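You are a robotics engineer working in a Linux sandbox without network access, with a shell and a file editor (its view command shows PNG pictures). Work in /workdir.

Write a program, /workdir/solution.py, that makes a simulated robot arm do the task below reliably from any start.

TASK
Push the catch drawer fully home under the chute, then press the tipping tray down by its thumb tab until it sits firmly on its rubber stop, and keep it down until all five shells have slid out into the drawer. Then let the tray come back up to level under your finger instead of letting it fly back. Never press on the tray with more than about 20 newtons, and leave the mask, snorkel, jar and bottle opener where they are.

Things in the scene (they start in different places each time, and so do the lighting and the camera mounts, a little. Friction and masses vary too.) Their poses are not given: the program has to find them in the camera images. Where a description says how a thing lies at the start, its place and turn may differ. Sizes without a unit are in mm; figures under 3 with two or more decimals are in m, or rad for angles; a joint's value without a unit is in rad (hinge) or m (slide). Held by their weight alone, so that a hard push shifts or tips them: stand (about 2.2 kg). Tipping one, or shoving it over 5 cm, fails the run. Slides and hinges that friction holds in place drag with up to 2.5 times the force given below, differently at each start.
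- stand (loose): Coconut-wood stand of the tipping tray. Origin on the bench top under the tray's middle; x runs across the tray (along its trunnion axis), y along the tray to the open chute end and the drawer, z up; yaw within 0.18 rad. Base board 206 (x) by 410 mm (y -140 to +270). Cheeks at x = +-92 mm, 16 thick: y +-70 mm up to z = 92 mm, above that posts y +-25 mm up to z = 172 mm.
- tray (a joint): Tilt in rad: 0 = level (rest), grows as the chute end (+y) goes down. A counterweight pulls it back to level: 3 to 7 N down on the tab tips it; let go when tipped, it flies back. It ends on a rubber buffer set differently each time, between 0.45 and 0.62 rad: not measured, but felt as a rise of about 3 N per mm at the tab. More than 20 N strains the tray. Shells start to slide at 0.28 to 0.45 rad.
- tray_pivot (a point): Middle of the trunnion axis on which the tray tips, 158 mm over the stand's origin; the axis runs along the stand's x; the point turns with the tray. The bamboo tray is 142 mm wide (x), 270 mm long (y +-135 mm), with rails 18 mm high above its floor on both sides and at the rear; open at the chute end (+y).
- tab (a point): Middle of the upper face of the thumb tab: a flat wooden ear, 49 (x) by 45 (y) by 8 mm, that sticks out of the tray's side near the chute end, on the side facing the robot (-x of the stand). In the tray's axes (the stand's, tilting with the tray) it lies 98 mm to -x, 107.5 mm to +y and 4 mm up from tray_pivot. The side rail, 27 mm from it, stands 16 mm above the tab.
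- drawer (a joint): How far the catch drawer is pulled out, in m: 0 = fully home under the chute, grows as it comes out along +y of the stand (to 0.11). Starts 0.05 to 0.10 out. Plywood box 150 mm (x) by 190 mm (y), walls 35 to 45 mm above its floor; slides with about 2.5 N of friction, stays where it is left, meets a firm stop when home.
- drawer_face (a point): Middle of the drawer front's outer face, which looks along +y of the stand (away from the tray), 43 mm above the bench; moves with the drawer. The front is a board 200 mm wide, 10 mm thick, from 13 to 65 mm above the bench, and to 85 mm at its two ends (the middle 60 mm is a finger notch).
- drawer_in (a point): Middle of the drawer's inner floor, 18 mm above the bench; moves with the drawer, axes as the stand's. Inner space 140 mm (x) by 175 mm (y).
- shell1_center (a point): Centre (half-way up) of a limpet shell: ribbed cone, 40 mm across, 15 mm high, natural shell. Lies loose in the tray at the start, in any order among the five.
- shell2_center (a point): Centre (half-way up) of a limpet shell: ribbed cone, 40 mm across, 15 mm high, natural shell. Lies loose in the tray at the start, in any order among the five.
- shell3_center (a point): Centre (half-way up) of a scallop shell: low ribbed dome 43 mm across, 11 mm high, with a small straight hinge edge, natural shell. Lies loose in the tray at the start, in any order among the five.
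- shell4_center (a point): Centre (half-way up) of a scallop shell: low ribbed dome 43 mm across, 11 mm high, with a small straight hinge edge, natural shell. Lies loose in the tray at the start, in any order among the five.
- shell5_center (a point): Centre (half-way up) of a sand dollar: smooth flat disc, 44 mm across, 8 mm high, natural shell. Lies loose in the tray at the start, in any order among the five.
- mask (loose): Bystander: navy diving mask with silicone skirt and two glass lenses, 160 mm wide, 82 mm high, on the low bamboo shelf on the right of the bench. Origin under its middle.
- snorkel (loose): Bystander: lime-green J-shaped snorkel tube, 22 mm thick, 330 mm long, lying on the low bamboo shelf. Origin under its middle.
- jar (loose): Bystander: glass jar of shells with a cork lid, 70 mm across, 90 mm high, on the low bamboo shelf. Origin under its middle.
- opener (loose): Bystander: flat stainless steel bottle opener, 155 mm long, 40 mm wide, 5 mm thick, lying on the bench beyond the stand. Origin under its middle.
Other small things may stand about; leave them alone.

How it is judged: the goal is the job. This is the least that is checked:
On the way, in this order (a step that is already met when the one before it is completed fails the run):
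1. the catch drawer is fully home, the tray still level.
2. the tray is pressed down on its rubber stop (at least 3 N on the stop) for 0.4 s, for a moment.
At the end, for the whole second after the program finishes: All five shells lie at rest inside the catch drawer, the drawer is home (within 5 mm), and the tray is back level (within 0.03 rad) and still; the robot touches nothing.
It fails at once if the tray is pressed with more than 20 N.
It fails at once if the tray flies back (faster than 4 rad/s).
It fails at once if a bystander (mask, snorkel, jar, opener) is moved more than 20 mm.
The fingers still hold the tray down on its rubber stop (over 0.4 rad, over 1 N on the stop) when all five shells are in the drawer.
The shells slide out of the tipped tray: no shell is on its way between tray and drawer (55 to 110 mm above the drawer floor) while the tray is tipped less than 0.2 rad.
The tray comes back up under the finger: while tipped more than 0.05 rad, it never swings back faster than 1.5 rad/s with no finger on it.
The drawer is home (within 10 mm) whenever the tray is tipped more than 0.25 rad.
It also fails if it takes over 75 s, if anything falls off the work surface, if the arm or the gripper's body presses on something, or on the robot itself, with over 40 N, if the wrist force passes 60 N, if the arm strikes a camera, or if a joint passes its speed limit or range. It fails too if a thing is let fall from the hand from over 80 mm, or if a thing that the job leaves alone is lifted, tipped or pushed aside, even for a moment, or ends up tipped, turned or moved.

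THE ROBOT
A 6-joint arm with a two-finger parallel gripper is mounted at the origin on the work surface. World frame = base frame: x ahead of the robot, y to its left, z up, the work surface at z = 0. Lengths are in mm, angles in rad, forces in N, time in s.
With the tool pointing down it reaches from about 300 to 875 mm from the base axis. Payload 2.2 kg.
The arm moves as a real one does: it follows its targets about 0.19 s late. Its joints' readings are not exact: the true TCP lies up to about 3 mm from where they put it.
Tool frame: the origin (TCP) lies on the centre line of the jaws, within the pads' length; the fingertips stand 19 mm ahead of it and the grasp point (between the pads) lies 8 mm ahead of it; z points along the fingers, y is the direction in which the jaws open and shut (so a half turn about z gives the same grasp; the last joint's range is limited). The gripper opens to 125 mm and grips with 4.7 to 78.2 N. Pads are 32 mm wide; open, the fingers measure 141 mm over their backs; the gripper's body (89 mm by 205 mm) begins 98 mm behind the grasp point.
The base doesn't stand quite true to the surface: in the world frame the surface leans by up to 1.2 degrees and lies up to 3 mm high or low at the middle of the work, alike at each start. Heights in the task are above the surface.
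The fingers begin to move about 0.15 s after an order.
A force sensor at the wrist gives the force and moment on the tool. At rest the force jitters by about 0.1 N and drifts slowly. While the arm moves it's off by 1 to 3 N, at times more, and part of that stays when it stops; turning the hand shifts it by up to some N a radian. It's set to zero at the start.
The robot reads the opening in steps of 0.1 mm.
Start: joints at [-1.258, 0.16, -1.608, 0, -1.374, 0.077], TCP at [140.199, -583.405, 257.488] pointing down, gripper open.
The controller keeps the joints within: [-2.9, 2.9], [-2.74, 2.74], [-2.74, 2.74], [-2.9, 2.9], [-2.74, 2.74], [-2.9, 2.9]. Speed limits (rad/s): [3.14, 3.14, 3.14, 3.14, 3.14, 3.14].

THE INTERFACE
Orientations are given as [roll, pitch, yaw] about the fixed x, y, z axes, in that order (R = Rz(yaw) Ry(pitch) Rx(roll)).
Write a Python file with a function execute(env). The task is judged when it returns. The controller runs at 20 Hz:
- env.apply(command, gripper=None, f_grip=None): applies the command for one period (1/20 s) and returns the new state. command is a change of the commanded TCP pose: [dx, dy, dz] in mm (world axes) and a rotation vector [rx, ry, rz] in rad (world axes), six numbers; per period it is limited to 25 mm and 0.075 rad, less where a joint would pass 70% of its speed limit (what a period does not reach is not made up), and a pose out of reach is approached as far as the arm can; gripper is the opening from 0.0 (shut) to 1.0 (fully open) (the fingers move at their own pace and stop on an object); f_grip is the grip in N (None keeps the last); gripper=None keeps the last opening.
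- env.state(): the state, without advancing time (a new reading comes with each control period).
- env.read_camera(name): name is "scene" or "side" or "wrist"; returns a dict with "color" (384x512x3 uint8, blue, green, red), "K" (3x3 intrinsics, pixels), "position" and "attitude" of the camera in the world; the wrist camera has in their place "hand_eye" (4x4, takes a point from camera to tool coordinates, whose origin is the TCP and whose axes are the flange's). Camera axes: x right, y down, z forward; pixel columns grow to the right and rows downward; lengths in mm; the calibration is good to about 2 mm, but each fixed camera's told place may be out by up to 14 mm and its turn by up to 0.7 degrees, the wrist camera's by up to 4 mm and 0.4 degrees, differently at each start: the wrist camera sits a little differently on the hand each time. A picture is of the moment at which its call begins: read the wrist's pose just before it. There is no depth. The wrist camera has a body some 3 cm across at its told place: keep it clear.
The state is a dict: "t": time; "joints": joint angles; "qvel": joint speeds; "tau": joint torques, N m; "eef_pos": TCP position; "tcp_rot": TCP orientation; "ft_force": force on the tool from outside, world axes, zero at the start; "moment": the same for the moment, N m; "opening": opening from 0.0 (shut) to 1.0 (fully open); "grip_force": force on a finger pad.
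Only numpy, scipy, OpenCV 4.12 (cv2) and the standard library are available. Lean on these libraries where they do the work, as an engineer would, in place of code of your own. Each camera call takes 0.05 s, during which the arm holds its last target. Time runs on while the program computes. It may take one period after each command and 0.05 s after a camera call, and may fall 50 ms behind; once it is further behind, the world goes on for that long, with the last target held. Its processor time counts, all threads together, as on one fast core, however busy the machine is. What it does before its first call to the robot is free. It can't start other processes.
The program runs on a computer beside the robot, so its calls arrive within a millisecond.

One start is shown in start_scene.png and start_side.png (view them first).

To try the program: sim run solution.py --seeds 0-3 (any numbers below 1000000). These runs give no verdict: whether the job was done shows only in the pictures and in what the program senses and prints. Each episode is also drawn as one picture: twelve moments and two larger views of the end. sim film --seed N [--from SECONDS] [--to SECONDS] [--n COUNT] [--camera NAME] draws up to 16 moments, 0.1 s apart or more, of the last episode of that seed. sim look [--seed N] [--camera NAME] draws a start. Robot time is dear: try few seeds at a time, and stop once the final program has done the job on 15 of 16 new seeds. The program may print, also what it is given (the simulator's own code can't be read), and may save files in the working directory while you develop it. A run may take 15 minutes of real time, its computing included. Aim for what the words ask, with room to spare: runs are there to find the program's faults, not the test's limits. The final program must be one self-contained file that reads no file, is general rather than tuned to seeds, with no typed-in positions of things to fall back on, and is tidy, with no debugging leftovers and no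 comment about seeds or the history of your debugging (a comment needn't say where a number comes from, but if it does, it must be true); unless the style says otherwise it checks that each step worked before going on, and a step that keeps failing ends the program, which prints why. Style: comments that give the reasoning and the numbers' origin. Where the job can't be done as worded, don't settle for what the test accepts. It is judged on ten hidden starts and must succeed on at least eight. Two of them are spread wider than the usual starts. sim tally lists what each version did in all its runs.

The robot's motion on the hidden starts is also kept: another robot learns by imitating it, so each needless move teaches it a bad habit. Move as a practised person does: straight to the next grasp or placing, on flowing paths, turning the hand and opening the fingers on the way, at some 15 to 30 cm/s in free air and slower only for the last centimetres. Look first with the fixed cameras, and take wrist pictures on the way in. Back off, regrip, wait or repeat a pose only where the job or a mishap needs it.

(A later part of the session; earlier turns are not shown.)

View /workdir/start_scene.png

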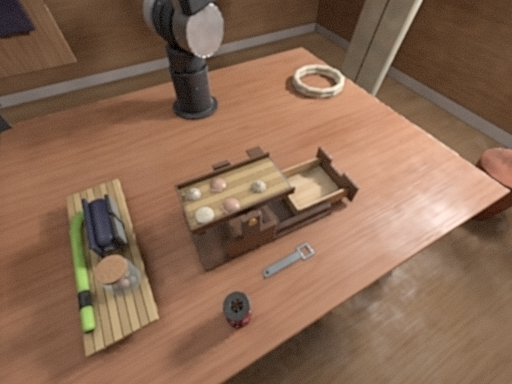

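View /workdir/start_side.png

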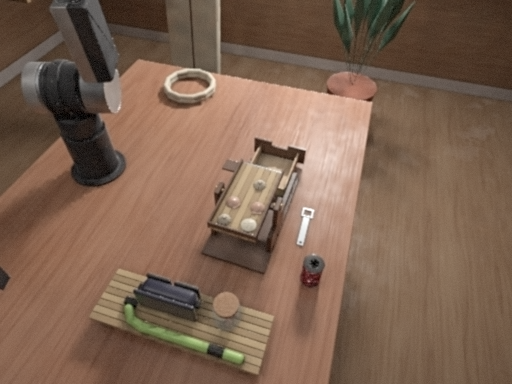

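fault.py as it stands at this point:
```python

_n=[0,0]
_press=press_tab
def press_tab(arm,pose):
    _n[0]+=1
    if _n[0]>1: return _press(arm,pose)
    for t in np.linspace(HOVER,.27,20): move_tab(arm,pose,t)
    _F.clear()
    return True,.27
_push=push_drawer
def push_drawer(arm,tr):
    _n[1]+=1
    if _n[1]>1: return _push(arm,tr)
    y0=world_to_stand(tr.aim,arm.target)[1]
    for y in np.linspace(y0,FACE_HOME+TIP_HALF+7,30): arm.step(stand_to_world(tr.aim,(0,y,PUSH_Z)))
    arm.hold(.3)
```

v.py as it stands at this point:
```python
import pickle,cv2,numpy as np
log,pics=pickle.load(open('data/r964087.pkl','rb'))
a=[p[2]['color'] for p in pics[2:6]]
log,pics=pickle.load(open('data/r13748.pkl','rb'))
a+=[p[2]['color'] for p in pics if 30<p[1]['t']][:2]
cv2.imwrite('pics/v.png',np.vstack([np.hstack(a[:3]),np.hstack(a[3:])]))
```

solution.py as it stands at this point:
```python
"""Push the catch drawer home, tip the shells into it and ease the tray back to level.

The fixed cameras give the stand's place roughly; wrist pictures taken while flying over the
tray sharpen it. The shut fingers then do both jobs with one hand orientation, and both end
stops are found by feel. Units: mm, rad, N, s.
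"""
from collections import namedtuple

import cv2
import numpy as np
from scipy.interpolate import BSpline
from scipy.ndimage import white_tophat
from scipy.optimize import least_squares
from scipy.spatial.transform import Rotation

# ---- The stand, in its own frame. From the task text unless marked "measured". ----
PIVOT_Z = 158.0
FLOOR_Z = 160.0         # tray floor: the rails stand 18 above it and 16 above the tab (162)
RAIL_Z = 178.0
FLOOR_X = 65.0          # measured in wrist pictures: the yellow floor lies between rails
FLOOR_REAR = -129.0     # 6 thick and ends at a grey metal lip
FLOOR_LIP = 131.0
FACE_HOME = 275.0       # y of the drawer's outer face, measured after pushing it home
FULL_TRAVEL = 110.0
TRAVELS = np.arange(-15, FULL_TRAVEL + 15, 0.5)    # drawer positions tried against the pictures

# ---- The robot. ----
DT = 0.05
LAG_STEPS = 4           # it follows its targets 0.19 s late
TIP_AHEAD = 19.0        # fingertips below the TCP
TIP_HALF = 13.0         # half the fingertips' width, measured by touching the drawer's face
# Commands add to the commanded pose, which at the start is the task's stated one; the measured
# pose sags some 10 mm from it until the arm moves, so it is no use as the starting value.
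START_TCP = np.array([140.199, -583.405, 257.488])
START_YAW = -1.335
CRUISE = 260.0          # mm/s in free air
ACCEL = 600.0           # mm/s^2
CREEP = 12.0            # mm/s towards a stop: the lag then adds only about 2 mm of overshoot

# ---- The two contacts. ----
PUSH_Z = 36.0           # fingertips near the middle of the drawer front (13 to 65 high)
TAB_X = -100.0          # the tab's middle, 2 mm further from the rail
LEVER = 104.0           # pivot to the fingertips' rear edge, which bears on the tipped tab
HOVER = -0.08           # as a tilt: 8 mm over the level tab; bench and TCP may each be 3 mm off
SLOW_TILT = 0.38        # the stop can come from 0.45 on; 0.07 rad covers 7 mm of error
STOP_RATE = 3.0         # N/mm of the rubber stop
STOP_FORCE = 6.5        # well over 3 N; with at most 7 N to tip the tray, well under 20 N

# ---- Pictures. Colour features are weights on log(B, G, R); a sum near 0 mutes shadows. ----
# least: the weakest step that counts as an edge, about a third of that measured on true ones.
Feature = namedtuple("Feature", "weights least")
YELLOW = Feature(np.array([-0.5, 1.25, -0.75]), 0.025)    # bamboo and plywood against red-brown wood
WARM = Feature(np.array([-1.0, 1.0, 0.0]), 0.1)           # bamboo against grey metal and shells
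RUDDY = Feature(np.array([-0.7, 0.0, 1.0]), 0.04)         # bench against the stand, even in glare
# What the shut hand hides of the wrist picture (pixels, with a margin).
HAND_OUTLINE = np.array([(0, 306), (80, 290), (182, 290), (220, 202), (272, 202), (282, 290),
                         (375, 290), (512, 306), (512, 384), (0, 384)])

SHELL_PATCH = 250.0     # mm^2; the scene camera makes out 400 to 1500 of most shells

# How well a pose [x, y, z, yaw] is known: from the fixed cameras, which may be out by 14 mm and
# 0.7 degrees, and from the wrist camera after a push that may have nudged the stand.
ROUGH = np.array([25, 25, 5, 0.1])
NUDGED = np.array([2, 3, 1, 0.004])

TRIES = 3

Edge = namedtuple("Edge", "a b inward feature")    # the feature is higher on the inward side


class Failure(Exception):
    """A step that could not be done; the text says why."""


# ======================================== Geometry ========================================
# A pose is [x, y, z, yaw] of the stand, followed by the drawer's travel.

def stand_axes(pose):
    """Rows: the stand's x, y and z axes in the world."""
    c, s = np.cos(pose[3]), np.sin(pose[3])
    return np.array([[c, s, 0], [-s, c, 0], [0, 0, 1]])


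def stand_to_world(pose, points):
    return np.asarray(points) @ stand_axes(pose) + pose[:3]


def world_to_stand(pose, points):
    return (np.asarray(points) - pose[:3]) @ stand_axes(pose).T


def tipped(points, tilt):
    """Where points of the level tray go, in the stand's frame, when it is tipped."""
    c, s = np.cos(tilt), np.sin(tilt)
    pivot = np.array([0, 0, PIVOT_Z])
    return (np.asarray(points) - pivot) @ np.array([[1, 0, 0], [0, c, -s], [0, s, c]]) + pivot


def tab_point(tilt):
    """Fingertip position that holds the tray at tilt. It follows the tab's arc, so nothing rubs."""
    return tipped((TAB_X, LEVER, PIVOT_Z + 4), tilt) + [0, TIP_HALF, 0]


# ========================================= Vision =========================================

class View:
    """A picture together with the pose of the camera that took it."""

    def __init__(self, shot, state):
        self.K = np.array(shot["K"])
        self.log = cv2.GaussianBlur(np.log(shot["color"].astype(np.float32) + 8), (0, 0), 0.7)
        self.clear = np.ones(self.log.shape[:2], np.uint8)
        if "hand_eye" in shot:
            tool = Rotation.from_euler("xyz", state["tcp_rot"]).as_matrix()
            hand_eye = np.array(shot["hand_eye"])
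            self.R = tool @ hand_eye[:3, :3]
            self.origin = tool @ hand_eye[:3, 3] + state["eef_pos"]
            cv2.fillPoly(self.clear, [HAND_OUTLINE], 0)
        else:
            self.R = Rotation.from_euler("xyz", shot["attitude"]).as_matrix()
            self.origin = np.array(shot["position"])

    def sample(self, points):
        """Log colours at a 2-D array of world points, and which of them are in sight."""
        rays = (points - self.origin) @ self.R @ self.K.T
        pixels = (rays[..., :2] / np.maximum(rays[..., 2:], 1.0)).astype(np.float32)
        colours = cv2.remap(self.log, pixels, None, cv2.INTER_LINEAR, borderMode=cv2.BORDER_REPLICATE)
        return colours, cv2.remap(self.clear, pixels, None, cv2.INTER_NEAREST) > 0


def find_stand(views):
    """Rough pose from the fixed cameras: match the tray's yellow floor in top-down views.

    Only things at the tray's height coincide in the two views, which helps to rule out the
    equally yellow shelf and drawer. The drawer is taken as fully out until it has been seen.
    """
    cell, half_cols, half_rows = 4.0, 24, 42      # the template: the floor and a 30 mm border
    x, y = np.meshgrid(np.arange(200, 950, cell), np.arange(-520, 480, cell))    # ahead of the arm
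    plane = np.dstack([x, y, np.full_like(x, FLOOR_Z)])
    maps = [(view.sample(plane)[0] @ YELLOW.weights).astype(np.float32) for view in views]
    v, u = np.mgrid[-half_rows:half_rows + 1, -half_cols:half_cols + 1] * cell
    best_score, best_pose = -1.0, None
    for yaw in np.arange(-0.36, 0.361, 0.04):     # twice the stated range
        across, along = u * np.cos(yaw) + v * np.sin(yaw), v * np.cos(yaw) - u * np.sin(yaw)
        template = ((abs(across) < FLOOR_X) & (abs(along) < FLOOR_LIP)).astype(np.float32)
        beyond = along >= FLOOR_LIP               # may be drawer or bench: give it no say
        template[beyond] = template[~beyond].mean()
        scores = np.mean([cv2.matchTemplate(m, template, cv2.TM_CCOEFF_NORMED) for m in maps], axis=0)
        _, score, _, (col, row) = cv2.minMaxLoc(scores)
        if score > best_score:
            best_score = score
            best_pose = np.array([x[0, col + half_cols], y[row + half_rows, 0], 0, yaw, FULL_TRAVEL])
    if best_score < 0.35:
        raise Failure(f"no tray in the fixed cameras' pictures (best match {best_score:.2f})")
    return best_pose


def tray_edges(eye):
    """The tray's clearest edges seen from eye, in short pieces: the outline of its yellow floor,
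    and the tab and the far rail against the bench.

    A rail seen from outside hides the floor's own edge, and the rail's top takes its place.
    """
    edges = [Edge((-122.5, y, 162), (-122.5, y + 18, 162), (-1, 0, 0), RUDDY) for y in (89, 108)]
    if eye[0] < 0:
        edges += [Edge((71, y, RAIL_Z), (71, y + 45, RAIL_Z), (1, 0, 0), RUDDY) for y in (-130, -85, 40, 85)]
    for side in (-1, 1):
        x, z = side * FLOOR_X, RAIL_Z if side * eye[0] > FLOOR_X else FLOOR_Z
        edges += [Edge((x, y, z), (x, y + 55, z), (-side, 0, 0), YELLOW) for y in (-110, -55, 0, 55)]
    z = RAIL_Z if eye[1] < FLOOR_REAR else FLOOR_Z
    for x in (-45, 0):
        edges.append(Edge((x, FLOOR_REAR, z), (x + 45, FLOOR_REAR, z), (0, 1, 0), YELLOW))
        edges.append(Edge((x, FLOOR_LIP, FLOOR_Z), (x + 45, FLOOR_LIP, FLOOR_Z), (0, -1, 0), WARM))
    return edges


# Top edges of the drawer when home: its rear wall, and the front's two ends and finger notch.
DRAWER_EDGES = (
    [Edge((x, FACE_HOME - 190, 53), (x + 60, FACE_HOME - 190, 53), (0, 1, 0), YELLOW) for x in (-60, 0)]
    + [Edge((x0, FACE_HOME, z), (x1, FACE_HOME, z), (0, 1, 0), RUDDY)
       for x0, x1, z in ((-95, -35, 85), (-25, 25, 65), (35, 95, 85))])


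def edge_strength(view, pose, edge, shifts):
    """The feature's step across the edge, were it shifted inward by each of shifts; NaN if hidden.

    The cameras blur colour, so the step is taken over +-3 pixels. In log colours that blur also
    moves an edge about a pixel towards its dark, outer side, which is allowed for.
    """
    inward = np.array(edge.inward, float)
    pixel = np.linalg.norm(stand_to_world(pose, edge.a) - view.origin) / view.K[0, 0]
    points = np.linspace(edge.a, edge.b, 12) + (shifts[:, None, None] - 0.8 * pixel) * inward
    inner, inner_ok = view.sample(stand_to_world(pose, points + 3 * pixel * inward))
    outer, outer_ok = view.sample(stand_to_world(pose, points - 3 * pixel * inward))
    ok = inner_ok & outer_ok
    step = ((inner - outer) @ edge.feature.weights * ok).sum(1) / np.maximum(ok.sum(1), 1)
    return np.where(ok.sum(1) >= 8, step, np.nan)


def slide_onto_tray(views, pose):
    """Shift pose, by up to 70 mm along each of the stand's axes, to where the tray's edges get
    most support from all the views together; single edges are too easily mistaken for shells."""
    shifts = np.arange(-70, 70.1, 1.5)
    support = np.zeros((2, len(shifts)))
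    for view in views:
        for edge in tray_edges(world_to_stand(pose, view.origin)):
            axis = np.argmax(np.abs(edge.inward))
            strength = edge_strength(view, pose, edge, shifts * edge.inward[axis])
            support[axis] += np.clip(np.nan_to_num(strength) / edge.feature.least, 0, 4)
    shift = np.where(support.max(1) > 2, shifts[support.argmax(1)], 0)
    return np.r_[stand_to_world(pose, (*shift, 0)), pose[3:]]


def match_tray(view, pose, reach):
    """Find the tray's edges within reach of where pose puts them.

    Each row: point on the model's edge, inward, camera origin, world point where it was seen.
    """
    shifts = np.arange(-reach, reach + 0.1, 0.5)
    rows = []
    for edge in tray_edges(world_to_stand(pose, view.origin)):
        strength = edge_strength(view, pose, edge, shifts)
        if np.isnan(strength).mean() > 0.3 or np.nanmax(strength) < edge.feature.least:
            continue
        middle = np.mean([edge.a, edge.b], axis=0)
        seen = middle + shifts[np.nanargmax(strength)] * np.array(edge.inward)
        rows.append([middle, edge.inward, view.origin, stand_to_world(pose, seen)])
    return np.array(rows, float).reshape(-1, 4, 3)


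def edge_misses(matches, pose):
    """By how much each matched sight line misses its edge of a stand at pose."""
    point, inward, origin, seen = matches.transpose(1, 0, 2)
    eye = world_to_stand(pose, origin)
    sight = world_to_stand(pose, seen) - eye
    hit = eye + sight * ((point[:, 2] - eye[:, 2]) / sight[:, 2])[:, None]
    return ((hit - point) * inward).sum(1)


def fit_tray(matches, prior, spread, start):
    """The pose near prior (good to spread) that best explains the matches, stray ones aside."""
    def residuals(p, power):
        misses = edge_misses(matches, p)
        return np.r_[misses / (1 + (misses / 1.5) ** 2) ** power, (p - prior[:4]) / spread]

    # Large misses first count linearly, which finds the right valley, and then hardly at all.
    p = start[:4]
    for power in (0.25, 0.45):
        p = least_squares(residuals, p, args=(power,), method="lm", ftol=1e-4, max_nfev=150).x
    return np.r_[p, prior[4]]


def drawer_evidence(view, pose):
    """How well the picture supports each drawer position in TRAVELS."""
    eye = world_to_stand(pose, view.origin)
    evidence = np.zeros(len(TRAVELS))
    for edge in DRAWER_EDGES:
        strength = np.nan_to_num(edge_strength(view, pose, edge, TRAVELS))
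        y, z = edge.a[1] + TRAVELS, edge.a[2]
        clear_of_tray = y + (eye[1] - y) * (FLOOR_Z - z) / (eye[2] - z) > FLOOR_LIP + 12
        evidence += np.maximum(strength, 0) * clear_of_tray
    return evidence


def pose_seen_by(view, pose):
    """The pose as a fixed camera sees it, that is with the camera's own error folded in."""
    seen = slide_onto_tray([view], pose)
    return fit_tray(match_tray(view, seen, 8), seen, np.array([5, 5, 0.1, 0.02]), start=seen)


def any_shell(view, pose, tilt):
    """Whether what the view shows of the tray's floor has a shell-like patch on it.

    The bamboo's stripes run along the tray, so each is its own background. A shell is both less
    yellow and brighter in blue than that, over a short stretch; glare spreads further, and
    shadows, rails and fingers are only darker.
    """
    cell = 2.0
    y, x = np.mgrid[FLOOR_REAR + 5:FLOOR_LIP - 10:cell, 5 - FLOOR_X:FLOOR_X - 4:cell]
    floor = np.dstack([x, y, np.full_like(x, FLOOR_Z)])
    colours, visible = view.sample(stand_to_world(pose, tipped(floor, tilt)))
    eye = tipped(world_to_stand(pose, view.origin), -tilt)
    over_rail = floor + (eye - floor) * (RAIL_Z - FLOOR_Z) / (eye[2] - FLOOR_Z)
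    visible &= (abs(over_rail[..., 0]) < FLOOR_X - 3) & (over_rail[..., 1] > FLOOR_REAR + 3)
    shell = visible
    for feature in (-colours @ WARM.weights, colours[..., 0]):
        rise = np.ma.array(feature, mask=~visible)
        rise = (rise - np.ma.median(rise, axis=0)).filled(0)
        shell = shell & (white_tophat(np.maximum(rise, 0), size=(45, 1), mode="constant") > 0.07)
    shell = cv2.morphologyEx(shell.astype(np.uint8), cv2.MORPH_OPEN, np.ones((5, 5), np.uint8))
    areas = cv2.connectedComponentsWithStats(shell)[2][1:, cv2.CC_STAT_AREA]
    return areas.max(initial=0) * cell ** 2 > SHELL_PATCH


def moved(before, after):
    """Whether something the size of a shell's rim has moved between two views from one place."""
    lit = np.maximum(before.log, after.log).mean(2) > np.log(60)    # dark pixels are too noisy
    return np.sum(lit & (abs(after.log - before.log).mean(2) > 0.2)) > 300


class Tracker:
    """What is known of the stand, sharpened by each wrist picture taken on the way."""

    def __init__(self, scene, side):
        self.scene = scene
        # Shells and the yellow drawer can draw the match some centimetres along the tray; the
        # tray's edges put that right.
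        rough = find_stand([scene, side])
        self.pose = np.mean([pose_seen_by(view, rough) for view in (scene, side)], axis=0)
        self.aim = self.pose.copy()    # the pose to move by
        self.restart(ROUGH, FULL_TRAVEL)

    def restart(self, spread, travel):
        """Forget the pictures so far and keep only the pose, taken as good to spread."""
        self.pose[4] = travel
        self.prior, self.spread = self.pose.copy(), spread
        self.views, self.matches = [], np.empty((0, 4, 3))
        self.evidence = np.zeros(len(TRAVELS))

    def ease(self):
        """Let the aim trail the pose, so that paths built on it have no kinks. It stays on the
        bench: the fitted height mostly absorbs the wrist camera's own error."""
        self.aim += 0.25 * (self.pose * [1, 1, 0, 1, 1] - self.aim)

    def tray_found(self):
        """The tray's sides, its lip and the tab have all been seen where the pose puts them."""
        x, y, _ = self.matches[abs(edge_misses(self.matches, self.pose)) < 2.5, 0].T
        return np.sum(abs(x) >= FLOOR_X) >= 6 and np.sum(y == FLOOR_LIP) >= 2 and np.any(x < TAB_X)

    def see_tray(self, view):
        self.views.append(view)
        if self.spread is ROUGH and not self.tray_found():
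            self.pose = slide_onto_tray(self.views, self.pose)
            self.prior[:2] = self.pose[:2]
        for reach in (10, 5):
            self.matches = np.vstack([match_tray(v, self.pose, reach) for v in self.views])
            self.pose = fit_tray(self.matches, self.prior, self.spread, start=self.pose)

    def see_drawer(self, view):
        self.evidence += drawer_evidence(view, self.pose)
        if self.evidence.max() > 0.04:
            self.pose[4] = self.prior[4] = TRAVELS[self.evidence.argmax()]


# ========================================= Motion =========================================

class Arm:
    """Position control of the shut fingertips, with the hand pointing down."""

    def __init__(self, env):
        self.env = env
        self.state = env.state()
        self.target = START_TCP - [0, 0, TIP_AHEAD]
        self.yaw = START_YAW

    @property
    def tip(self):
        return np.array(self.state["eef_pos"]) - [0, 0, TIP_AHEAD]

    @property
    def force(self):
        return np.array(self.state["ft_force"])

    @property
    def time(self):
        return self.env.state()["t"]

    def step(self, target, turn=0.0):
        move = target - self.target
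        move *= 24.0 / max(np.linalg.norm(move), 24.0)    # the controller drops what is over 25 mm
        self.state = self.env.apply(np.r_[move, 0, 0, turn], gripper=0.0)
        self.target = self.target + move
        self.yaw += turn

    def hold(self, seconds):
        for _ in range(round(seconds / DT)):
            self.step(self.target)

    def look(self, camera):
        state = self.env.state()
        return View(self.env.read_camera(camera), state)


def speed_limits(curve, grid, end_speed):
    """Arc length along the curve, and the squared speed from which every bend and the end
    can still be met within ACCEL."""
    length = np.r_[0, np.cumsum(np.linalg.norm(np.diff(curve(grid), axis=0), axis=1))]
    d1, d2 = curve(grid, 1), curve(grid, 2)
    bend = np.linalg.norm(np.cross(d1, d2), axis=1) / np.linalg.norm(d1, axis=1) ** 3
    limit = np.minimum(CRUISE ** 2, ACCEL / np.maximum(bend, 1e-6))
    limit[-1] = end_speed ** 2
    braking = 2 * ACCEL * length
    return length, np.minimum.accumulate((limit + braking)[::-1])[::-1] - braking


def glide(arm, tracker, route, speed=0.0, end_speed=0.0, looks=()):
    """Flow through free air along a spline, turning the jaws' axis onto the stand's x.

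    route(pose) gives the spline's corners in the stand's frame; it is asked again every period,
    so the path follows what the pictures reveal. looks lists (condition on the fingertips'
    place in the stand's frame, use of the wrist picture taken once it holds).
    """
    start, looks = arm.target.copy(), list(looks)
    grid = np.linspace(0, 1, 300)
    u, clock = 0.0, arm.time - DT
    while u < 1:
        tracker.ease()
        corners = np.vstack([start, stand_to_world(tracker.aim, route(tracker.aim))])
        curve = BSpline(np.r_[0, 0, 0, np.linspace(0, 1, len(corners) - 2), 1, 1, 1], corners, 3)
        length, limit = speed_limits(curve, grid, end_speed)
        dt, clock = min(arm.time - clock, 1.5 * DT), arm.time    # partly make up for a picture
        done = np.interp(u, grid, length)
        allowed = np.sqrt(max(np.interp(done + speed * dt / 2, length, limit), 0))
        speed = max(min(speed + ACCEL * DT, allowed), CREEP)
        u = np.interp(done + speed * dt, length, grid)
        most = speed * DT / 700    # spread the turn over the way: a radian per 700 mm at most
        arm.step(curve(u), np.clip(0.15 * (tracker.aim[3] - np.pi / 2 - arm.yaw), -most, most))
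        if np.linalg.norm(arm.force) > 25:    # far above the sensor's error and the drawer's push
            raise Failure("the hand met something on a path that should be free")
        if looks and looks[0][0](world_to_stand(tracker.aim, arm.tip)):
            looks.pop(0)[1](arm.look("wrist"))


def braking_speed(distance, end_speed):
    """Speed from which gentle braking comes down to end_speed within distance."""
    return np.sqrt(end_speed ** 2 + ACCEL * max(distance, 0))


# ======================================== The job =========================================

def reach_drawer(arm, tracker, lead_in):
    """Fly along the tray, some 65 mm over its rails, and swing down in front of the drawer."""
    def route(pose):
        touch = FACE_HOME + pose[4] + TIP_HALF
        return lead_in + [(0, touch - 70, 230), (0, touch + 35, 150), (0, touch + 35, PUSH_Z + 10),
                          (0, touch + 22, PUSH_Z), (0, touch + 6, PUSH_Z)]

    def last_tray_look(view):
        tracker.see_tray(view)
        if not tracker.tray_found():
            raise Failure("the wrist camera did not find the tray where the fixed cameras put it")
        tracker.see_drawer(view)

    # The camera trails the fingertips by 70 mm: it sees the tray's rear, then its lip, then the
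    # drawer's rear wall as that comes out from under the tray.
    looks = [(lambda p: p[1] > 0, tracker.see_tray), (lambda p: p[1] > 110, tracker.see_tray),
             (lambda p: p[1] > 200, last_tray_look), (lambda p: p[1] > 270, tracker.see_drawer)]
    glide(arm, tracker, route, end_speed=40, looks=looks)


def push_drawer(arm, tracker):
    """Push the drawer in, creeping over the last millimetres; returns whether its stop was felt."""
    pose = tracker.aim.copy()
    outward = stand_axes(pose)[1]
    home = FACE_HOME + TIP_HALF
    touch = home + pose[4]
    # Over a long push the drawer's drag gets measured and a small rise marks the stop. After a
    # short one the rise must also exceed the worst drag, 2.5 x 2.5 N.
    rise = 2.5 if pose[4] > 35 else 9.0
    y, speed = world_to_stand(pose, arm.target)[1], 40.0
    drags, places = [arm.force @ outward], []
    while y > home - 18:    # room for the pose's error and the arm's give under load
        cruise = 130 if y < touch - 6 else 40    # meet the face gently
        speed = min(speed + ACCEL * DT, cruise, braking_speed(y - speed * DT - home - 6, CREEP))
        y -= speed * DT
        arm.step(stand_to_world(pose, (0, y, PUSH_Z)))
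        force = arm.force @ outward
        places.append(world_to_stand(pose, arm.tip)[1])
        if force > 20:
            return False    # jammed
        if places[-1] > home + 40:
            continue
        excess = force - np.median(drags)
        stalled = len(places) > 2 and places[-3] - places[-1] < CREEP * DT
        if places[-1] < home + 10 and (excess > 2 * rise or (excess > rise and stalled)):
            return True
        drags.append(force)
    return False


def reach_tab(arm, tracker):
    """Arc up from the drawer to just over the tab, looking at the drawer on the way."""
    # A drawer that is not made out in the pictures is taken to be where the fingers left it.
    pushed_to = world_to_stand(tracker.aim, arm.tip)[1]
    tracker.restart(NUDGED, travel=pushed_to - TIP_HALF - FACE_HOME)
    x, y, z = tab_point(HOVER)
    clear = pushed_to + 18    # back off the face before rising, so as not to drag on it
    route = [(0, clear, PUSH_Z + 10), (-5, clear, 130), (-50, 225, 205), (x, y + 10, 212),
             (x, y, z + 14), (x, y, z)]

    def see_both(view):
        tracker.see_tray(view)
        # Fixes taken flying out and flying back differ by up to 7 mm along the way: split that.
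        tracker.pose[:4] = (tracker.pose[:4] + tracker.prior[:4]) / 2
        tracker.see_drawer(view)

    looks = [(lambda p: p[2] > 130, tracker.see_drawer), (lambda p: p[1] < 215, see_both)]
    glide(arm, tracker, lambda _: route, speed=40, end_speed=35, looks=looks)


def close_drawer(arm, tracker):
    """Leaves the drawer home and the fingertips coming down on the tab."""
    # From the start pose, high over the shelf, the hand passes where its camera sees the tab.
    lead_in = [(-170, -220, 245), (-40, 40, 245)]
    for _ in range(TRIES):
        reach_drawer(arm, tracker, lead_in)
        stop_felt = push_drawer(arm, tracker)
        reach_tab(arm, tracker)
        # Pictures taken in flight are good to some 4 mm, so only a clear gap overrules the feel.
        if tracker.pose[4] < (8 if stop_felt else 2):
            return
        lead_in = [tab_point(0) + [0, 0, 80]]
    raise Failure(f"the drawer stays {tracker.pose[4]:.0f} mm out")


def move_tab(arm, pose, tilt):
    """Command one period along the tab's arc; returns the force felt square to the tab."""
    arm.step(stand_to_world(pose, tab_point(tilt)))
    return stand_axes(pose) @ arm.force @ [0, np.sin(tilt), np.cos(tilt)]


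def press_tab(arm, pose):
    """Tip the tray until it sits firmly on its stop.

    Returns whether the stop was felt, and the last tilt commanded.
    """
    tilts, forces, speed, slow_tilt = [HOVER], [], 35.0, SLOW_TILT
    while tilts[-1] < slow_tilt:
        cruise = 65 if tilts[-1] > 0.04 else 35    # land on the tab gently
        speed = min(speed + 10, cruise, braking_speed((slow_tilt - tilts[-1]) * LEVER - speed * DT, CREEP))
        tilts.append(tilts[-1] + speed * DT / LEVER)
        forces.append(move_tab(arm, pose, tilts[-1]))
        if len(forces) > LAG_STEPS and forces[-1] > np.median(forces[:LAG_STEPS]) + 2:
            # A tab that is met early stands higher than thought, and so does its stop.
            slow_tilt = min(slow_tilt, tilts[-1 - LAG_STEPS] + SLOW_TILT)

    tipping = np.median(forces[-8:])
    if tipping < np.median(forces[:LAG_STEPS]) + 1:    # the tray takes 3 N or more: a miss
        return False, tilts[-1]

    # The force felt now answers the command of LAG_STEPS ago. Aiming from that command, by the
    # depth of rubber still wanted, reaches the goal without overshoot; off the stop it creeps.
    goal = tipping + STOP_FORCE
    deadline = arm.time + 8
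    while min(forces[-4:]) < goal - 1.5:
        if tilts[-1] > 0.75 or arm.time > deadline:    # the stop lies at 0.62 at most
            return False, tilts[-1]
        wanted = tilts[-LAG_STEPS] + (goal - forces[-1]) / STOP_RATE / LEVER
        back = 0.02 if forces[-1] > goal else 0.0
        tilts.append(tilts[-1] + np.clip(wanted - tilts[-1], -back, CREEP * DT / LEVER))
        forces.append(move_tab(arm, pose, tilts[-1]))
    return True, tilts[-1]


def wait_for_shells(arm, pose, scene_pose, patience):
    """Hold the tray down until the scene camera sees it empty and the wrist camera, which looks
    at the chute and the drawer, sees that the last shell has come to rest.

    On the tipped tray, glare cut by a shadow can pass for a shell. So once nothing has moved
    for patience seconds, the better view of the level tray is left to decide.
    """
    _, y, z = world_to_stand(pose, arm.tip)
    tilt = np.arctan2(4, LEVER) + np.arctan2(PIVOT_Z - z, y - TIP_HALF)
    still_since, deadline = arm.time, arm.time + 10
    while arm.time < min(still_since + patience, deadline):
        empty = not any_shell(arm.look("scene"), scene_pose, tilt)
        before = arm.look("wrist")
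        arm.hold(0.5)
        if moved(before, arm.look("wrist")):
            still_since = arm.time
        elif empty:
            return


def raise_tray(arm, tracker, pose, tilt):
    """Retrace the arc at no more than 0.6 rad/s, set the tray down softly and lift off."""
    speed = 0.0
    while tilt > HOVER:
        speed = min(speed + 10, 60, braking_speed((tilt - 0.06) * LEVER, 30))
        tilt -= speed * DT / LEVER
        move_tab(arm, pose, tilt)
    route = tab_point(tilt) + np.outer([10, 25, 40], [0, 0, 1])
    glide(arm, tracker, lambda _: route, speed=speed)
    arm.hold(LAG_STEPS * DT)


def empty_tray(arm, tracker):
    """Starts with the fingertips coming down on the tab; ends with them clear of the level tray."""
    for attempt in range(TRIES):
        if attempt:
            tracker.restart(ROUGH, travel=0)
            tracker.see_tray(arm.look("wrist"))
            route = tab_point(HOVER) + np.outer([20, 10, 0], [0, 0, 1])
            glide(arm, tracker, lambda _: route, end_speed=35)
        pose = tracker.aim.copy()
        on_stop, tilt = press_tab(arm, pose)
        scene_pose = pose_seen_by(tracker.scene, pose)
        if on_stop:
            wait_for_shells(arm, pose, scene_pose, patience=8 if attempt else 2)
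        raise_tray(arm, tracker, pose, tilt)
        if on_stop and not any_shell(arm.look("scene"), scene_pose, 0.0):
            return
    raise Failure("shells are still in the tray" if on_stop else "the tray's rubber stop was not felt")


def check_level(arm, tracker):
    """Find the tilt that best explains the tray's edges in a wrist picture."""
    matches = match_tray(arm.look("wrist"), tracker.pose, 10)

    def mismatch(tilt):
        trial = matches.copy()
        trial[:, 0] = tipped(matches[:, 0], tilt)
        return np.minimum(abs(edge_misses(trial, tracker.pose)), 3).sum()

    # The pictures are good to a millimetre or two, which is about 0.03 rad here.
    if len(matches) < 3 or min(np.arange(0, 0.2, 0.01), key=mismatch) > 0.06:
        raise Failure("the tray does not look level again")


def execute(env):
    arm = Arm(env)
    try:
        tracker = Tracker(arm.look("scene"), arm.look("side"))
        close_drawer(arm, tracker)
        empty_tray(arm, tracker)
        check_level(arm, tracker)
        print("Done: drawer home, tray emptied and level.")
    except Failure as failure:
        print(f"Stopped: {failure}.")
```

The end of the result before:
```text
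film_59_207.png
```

```bash
cd /workdir; python3 - <<'E'
s=open('solution.py').read()
def R(a,b):
    global s
    assert s.count(a)==1,a
    s=s.replace(a,b)
def B(a,b,t):
    global s
    i=s.index(a);j=s.index(b,i)
    s=s[:i]+t+s[j:]
R('''def any_shell(view, pose, tilt):
    """Whether what the view shows of the tray's floor has a shell-like patch on it.
''','''def shell_marks(view, pose, tilt):
    """Two maps of the tray's floor: where it looks like a shell, and where the view shows it.
''')
B("    shell = cv2.morphologyEx(","def moved",'''    return shell, visible


def shell_suspected(scene, scene_pose, wrist, wrist_pose, tilt):
    """Whether the scene camera sees a shell in the tray that the wrist camera can't rule out.

    Glare cut by a shadow can pass for a shell, but not from two sides at once: where both
    cameras see the floor, they must agree to within 20 mm.
    """
    marks, _ = shell_marks(scene, scene_pose, tilt)
    close_marks, close = shell_marks(wrist, wrist_pose, tilt)
    marks &= ~close | maximum_filter(close_marks, size=21)
    solid = cv2.morphologyEx(marks.astype(np.uint8), cv2.MORPH_OPEN, np.ones((5, 5), np.uint8))
    areas = cv2.connectedComponentsWithStats(solid)[2][1:, cv2.CC_STAT_AREA]
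    return areas.max(initial=0) * CELL ** 2 > SHELL_PATCH


''')
R("SHELL_PATCH = 250.0 ","CELL = 2.0              # mm per cell in maps of the tray's floor\nSHELL_PATCH = 250.0 ")
R("    cell = 2.0\n    y, x = np.mgrid[FLOOR_REAR + 5:FLOOR_LIP - 10:cell, 5 - FLOOR_X:FLOOR_X - 4:cell]","    y, x = np.mgrid[FLOOR_REAR + 5:FLOOR_LIP - 10:CELL, 5 - FLOOR_X:FLOOR_X - 4:CELL]")
R("import white_tophat","import maximum_filter, white_tophat")
B("def wait_for_shells","def raise_tray",'''def wait_for_shells(arm, tracker, scene_pose, patience):
    """Hold the tray down until it is seen empty and the wrist camera, which looks at the chute
    and the drawer, sees that the last shell has come to rest.

    A patch at the tray's rear, out of the wrist camera's sight, may be mere glare. So once
    nothing has moved for patience seconds, the view of the level tray is left to decide.
    """
    _, y, z = world_to_stand(tracker.aim, arm.tip)
    tilt = np.arctan2(4, LEVER) + np.arctan2(PIVOT_Z - z, y - TIP_HALF)
    still_since, deadline = arm.time, arm.time + 10
    while arm.time < min(still_since + patience, deadline):
        scene, before = arm.look("scene"), arm.look("wrist")
        empty = not shell_suspected(scene, scene_pose, before, tracker.pose, tilt)
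        arm.hold(0.5)
        if moved(before, arm.look("wrist")):
            still_since = arm.time
        elif empty:
            return


''')
B("def empty_tray","def check_level",'''def shells_left(arm, tracker, scene_pose):
    """Check the level tray; in doubt, move over it so that the wrist camera sees all of it."""
    def suspected():
        return shell_suspected(arm.look("scene"), scene_pose, arm.look("wrist"), tracker.pose, 0.0)

    if not suspected():
        return False
    glide(arm, tracker, lambda _: [(-95, 100, 235), (-80, 20, 250), (-70, -20, 250)])
    arm.hold(LAG_STEPS * DT)
    return suspected()


def empty_tray(arm, tracker):
    """Starts with the fingertips coming down on the tab; ends with them clear of the level tray."""
    for attempt in range(TRIES):
        if attempt:
            tracker.restart(ROUGH, travel=0)
            tracker.see_tray(arm.look("wrist"))
            route = tab_point(HOVER) + np.outer([35, 15, 0], [0, 0, 1])
            glide(arm, tracker, lambda _: route, end_speed=35)
        pose = tracker.aim.copy()
        on_stop, tilt = press_tab(arm, pose)
        scene_pose = pose_seen_by(tracker.scene, pose)
        if on_stop:
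            wait_for_shells(arm, tracker, scene_pose, patience=8 if attempt else 2)
        raise_tray(arm, tracker, pose, tilt)
        if on_stop and not shells_left(arm, tracker, scene_pose):
            return
    raise Failure("shells are still in the tray" if on_stop else "the tray's rubber stop was not felt")


''')
R("np.outer([35, 15, 0]","np.outer([36, 15, 0]") if 0 else None
open('solution.py','w').write(s)
E
sed -i "s/^_wrap('shell_area.*/_wrap('shell_suspected', lambda r,*a: print('sus',r,round(a[-1],2),end='; '))/; /^_wrap('wait_for_shells/d" rec.py
cat solution.py rec.py > dev.py; sim run dev.py --seeds 207,107 | grep -v -e coarse -e drawn
python3 - <<'E'
s=open('/workdir/fault.py').read()
open('/workdir/fault2.py','w').write(s[:s.index('_push=')].replace("    _F.clear()","    arm.hold(.3);_F.clear()").replace(".27",".22"))
E
cat solution.py rec.py fault2.py > devf.py; sim run devf.py --seeds 21
```

```text
seed 207: ran (17.35 s)
  peaks (forces smoothed over 0.04 s; joint_speed as a share of its limit): {'wrist_N': 14.09, 'joint_speed': 0.26}
  printed:
    t=5.00 pose [ 574.735 -186.634   -5.585   -0.087   80.   ] 30 30 ev 0.53
    t=6.50 pushed True [  0.2 293.6  36. ] cmd 290.0 F [ 0.3  6.1 -2.7]
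    t=8.30 pose [ 575.046 -186.557   -5.676   -0.087    0.5  ] 7 ev 0.35
    t=11.15 press (True, np.float64(0.536109511661416)) touch z 160.2 free -1.2 tip 4.8 last 13.7 max 13.7
    sus True 0.52; moved False; sus True 0.52; moved False; sus True 0.52; moved False; sus True 0.52; moved False; sus False 0.0; Done: drawer home, tray emptied and level.
    TAG 970511
seed 107: ran (18.6 s)
  peaks (forces smoothed over 0.04 s; joint_speed as a share of its limit): {'wrist_N': 12.83, 'joint_speed': 0.27}
  printed:
    t=5.25 pose [ 627.291 -145.43    -7.003   -0.117   91.   ] 26 25 ev 0.63
    t=7.15 pushed True [  0.6 289.8  36.3] cmd 286.2 F [ 1.7  7.3 -2. ]
    t=8.95 pose [ 627.619 -145.69    -7.032   -0.117   -0.5  ] 7 ev 0.49
    t=12.30 press (True, np.float64(0.5787380062921702)) touch z 160.2 free -0.5 tip 5.3 last 12.2 max 12.2
    sus True 0.56; moved False; sus True 0.56; moved False; sus True 0.56; moved False; sus True 0.56; moved False; sus False 0.0; Done: drawer home, tray emptied and level.
    TAG 996057
2 run
seed 21: ran (25.1 s)
  peaks (forces smoothed over 0.04 s; joint_speed as a share of its limit): {'wrist_N': 12.16, 'joint_speed': 0.26}
  printed:
    coarse [524.   -24.     0.    -0.12 110.  ]
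    t=5.35 pose [538.48  -25.156  -4.262  -0.155  79.5  ] 28 28 ev 0.60
    t=7.10 pushed True [  0.6 290.6  36.3] cmd 287.0 F [ 1.3  7.3 -1.7]
    t=8.90 pose [538.808 -25.447  -4.293  -0.155   0.5  ] 6 ev 0.53
    sus True 0.21; moved False; sus True 0.21; moved False; sus True 0.21; moved False; sus True 0.21; moved False; sus True 0.0; sus True 0.0; t=19.60 press (True, np.float64(0.5046119340475893)) touch z 113.3 free 5.5 tip 4.4 last 11.8 max 11.8
    sus False 0.48; moved True; sus False 0.48; moved True; sus False 0.48; moved False; sus False 0.0; Done: drawer home, tray emptied and level.
    TAG 2685
seed 21 drawn, picture: /workdir/pics/film_62_21.png
1 run
```

```bash
cd /workdir; sed -i 's/if places\[-1\] < home + 10 and/if places[-1] < home + 15 and/' solution.py; sim run solution.py --seeds 300-307 | grep -v -e drawn -e printed | paste - - -| sed 's/peaks.*limit)//'
```

```text
seed 300: ran (16.15 s)	  : {'wrist_N': 12.69, 'joint_speed': 0.26}	    Done: drawer home, tray emptied and level.
seed 301: ran (16.6 s)	  : {'wrist_N': 12.88, 'joint_speed': 0.22}	    Done: drawer home, tray emptied and level.
seed 302: ran (17.3 s)	  : {'wrist_N': 12.67, 'joint_speed': 0.24}	    Done: drawer home, tray emptied and level.
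seed 303: ran (16.4 s)	  : {'wrist_N': 13.71, 'joint_speed': 0.26}	    Done: drawer home, tray emptied and level.
seed 304: ran (15.3 s)	  : {'wrist_N': 14.14, 'joint_speed': 0.22}	    Done: drawer home, tray emptied and level.
seed 305: ran (16.2 s)	  : {'wrist_N': 13.83, 'joint_speed': 0.24}	    Done: drawer home, tray emptied and level.
seed 306: ran (16.2 s)	  : {'wrist_N': 14.01, 'joint_speed': 0.17}	    Done: drawer home, tray emptied and level.
seed 307: ran (17.05 s)	  : {'wrist_N': 13.06, 'joint_speed': 0.17}	    Done: drawer home, tray emptied and level.
8 run
```

```bash
cd /workdir; sim run solution.py --seeds 308-315 | grep -v -e drawn -e printed | paste - - -| sed 's/peaks.*limit)//'; python3 - <<'E'
import cv2,numpy as np,glob
r=[]
for k in range(300,316):
    i=cv2.imread(glob.glob(f'pics/film_*_{k}.png')[0])
    r.append(np.hstack([i[850:1070,0:330],cv2.resize(i[510:620,980:1140],None,fx=2,fy=2,interpolation=cv2.INTER_CUBIC),i[810:1030,760:1010]]))
cv2.imwrite('pics/v.png',np.vstack([np.hstack(r[i:i+2]) for i in range(0,16,2)]))
E
sim tally | tail -20; grep -n -i -e seed -e debug solution.py; awk 'length>112' solution.py
```

View /workdir/pics/v.png

```text
seed 308: ran (16.6 s)	  : {'wrist_N': 13.44, 'joint_speed': 0.24}	    Done: drawer home, tray emptied and level.
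seed 309: ran (15.8 s)	  : {'wrist_N': 13.96, 'joint_speed': 0.22}	    Done: drawer home, tray emptied and level.
seed 310: ran (16.45 s)	  : {'wrist_N': 13.46, 'joint_speed': 0.22}	    Done: drawer home, tray emptied and level.
seed 311: ran (16.15 s)	  : {'wrist_N': 13.16, 'joint_speed': 0.21}	    Stopped: the tray does not look level again.
seed 312: ran (16.45 s)	  : {'wrist_N': 12.75, 'joint_speed': 0.26}	    Done: drawer home, tray emptied and level.
seed 313: ran (16.3 s)	  : {'wrist_N': 13.35, 'joint_speed': 0.24}	    Done: drawer home, tray emptied and level.
seed 314: ran (16.0 s)	  : {'wrist_N': 14.41, 'joint_speed': 0.23}	    Done: drawer home, tray emptied and level.
seed 315: ran (17.75 s)	  : {'wrist_N': 12.67, 'joint_speed': 0.21}	    Done: drawer home, tray emptied and level.
8 run		
versions 1-6: 20 runs
version 7, devf.py: 2 runs, on seeds 5-6; peak wrist force 15 N, highest fall 0 mm, largest shift of a thing to be left alone 0 mm
version 8, devf.py: 1 runs, on seeds 5; peak wrist force 13 N, highest fall 47 mm, largest shift of a thing to be left alone 0 mm
version 9, dev.py: 4 runs, on seeds 6-9; peak wrist force 14 N, highest fall 49 mm, largest shift of a thing to be left alone 0 mm
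version 10, devs.py: 1 runs, on seeds 9; peak wrist force 2 N, highest fall 0 mm, largest shift of a thing to be left alone 0 mm
version 11, dev.py: 6 runs, on seeds 9-14; peak wrist force 14 N, highest fall 50 mm, largest shift of a thing to be left alone 0 mm
version 12, dev.py: 4 runs, on seeds 15-18; peak wrist force 13 N, highest fall 55 mm, largest shift of a thing to be left alone 0 mm
version 13, dev.py: 5 runs, on seeds 15,18-20,107; peak wrist force 13 N, highest fall 54 mm, largest shift of a thing to be left alone 0 mm
version 14, solution.py: 8 runs, on seeds 100-107; peak wrist force 14 N, highest fall 54 mm, largest shift of a thing to be left alone 0 mm
version 15, solution.py: 8 runs, on seeds 200-207; peak wrist force 14 N, highest fall 50 mm, largest shift of a thing to be left alone 0 mm
version 16, dev.py: 2 runs, on seeds 107,207; peak wrist force 14 N, highest fall 54 mm, largest shift of a thing to be left alone 0 mm
version 17, devf.py: 1 runs, on seeds 21; peak wrist force 12 N, highest fall 45 mm, largest shift of a thing to be left alone 0 mm
version 18, solution.py as it stands: 16 runs, on seeds 300-315; peak wrist force 14 N, highest fall 52 mm, largest shift of a thing to be left alone 0 mm
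```

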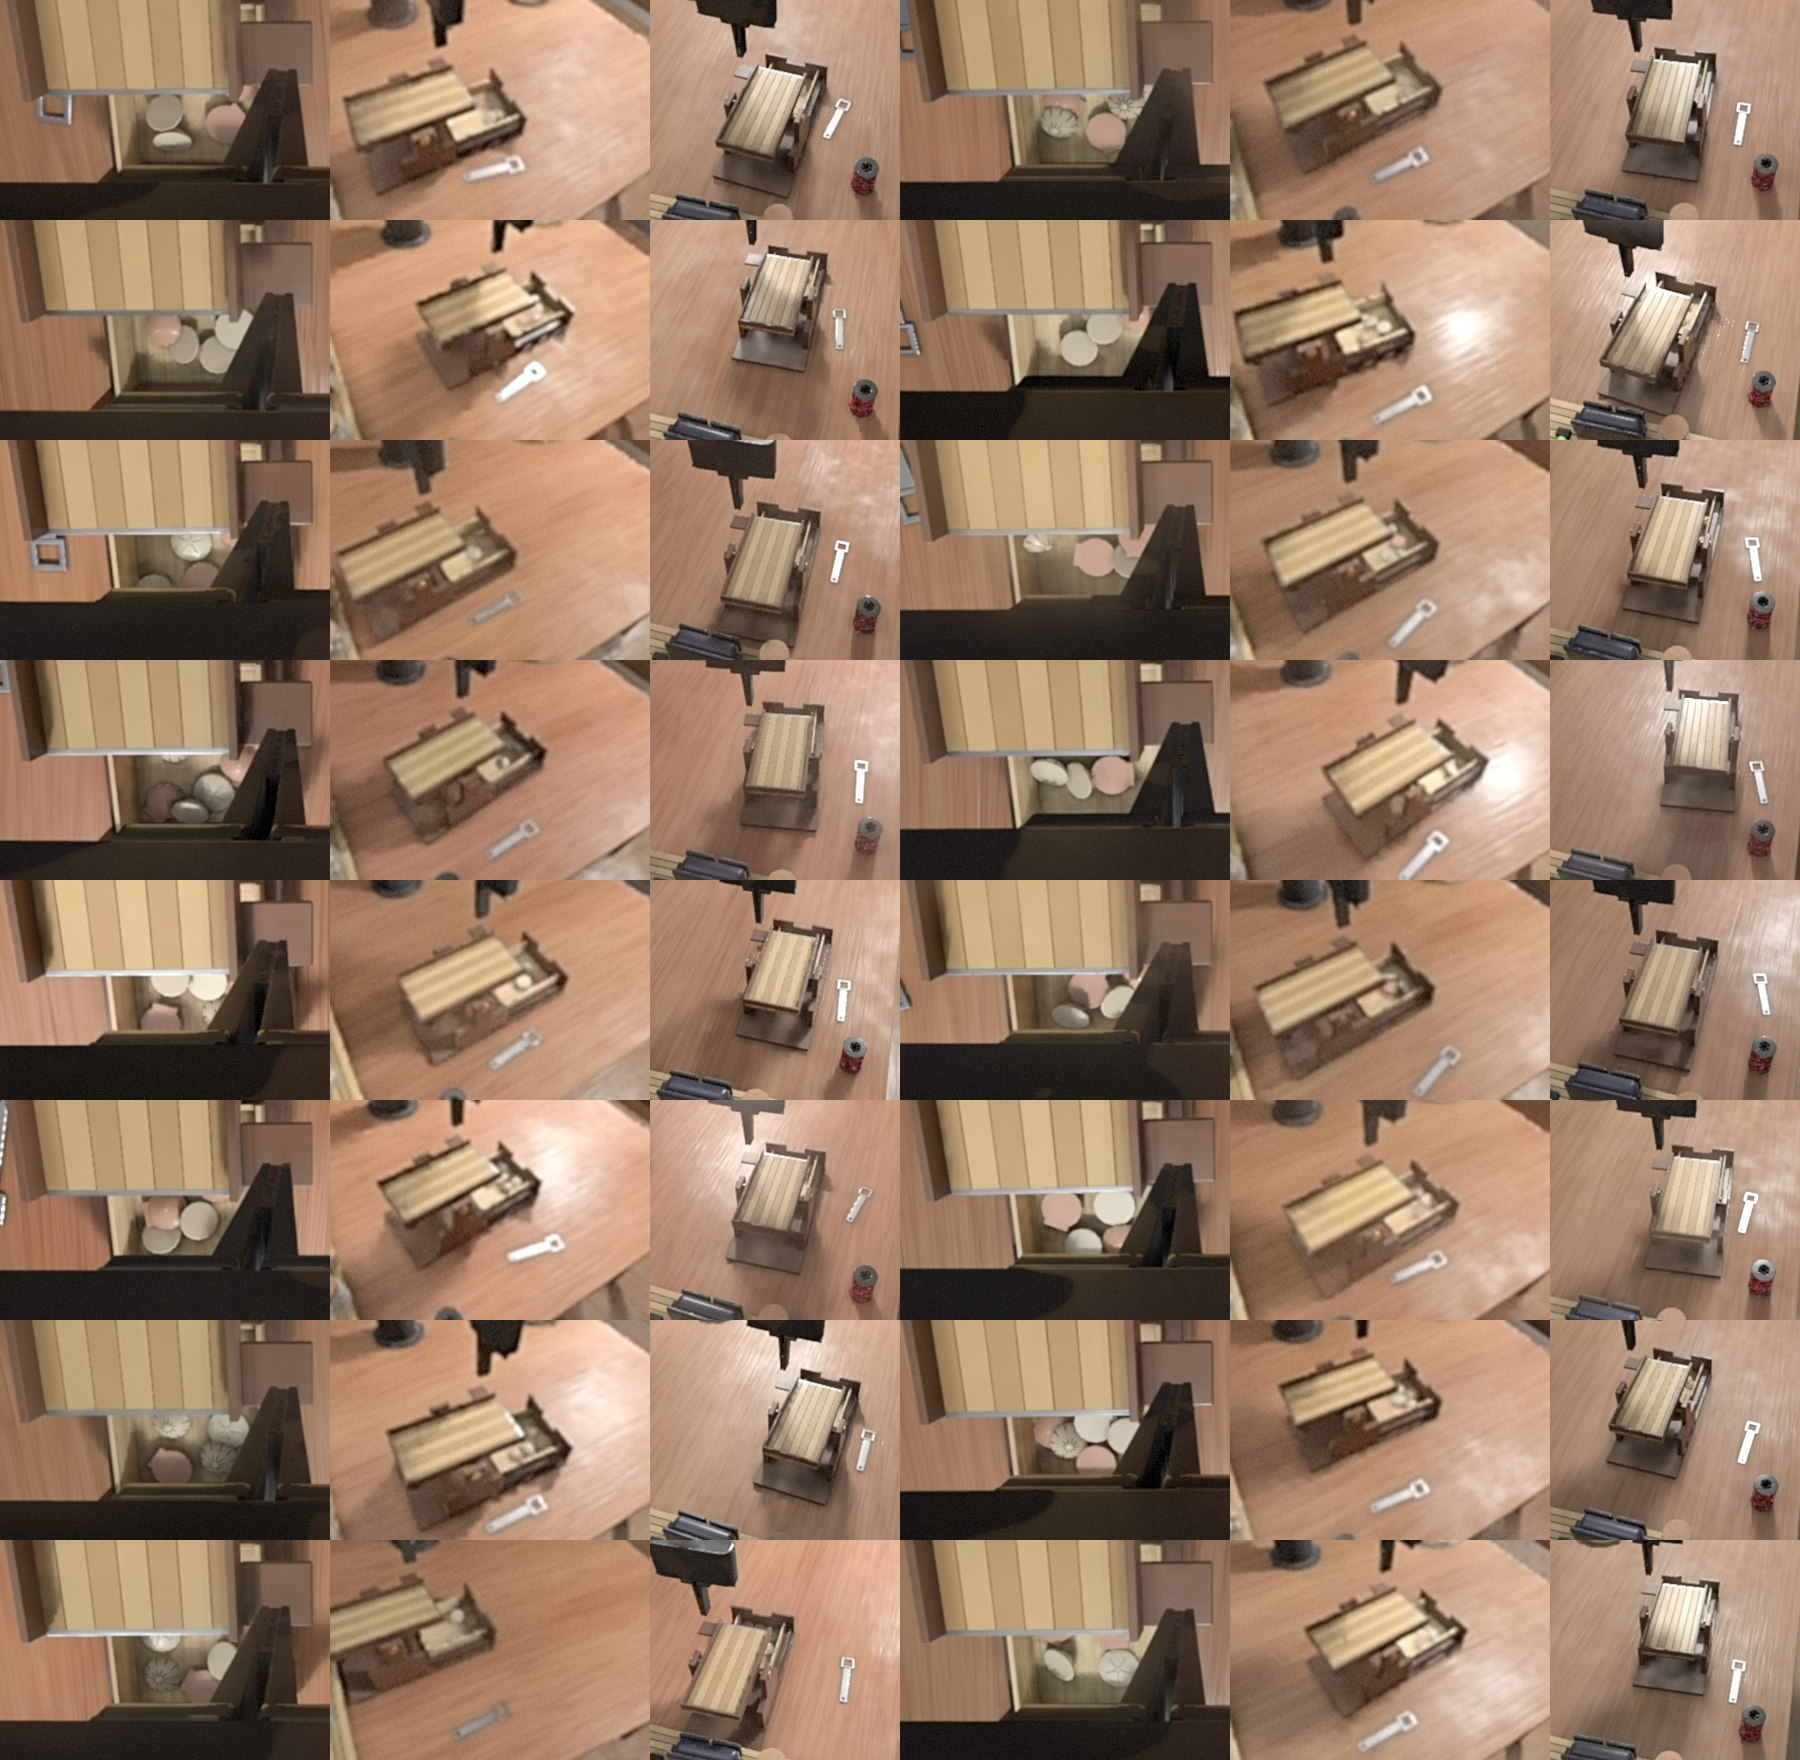

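```bash
cd /workdir; p=$(sim film --seed 311 --from 0 --to 16.1 --n 2 --camera scene | awk '{print $2}'); q=$(sim film --seed 311 --from 0 --to 16.1 --n 2 --camera side | awk '{print $2}'); python3 - $p $q <<'E'
import cv2,sys,numpy as np
o=[]
for f in sys.argv[1:]:
    i=cv2.imread(f);print(i.shape);h=i.shape[0];w=h*4//3
    a,b=i[:,:w],i[:,w:2*w]
    c=lambda m:cv2.resize(m[int(h*.3):int(h*.75),int(w*.3):int(w*.75)],(600,450),interpolation=cv2.INTER_CUBIC)
    o.append(np.hstack([c(a),c(b),c(cv2.addWeighted(a,.5,b,.5,0))]))
cv2.imwrite('pics/v.png',np.vstack(o))
E
```

View /workdir/pics/v.png

```text
(450, 1200, 3)
(450, 1200, 3)
```

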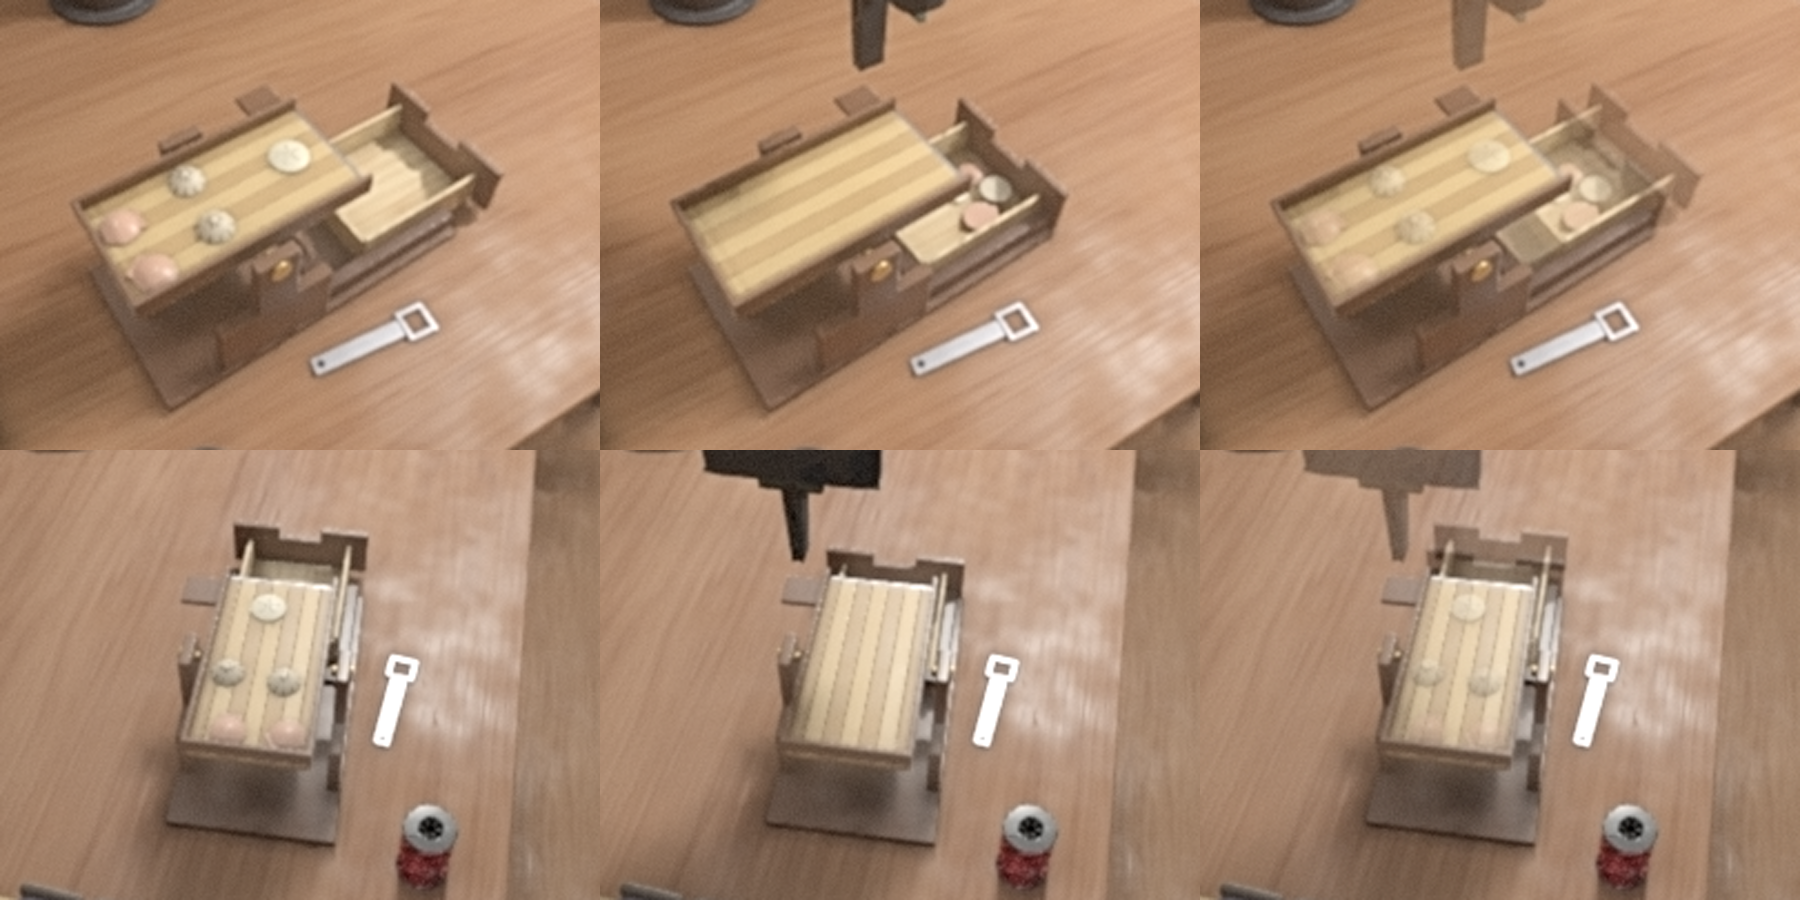

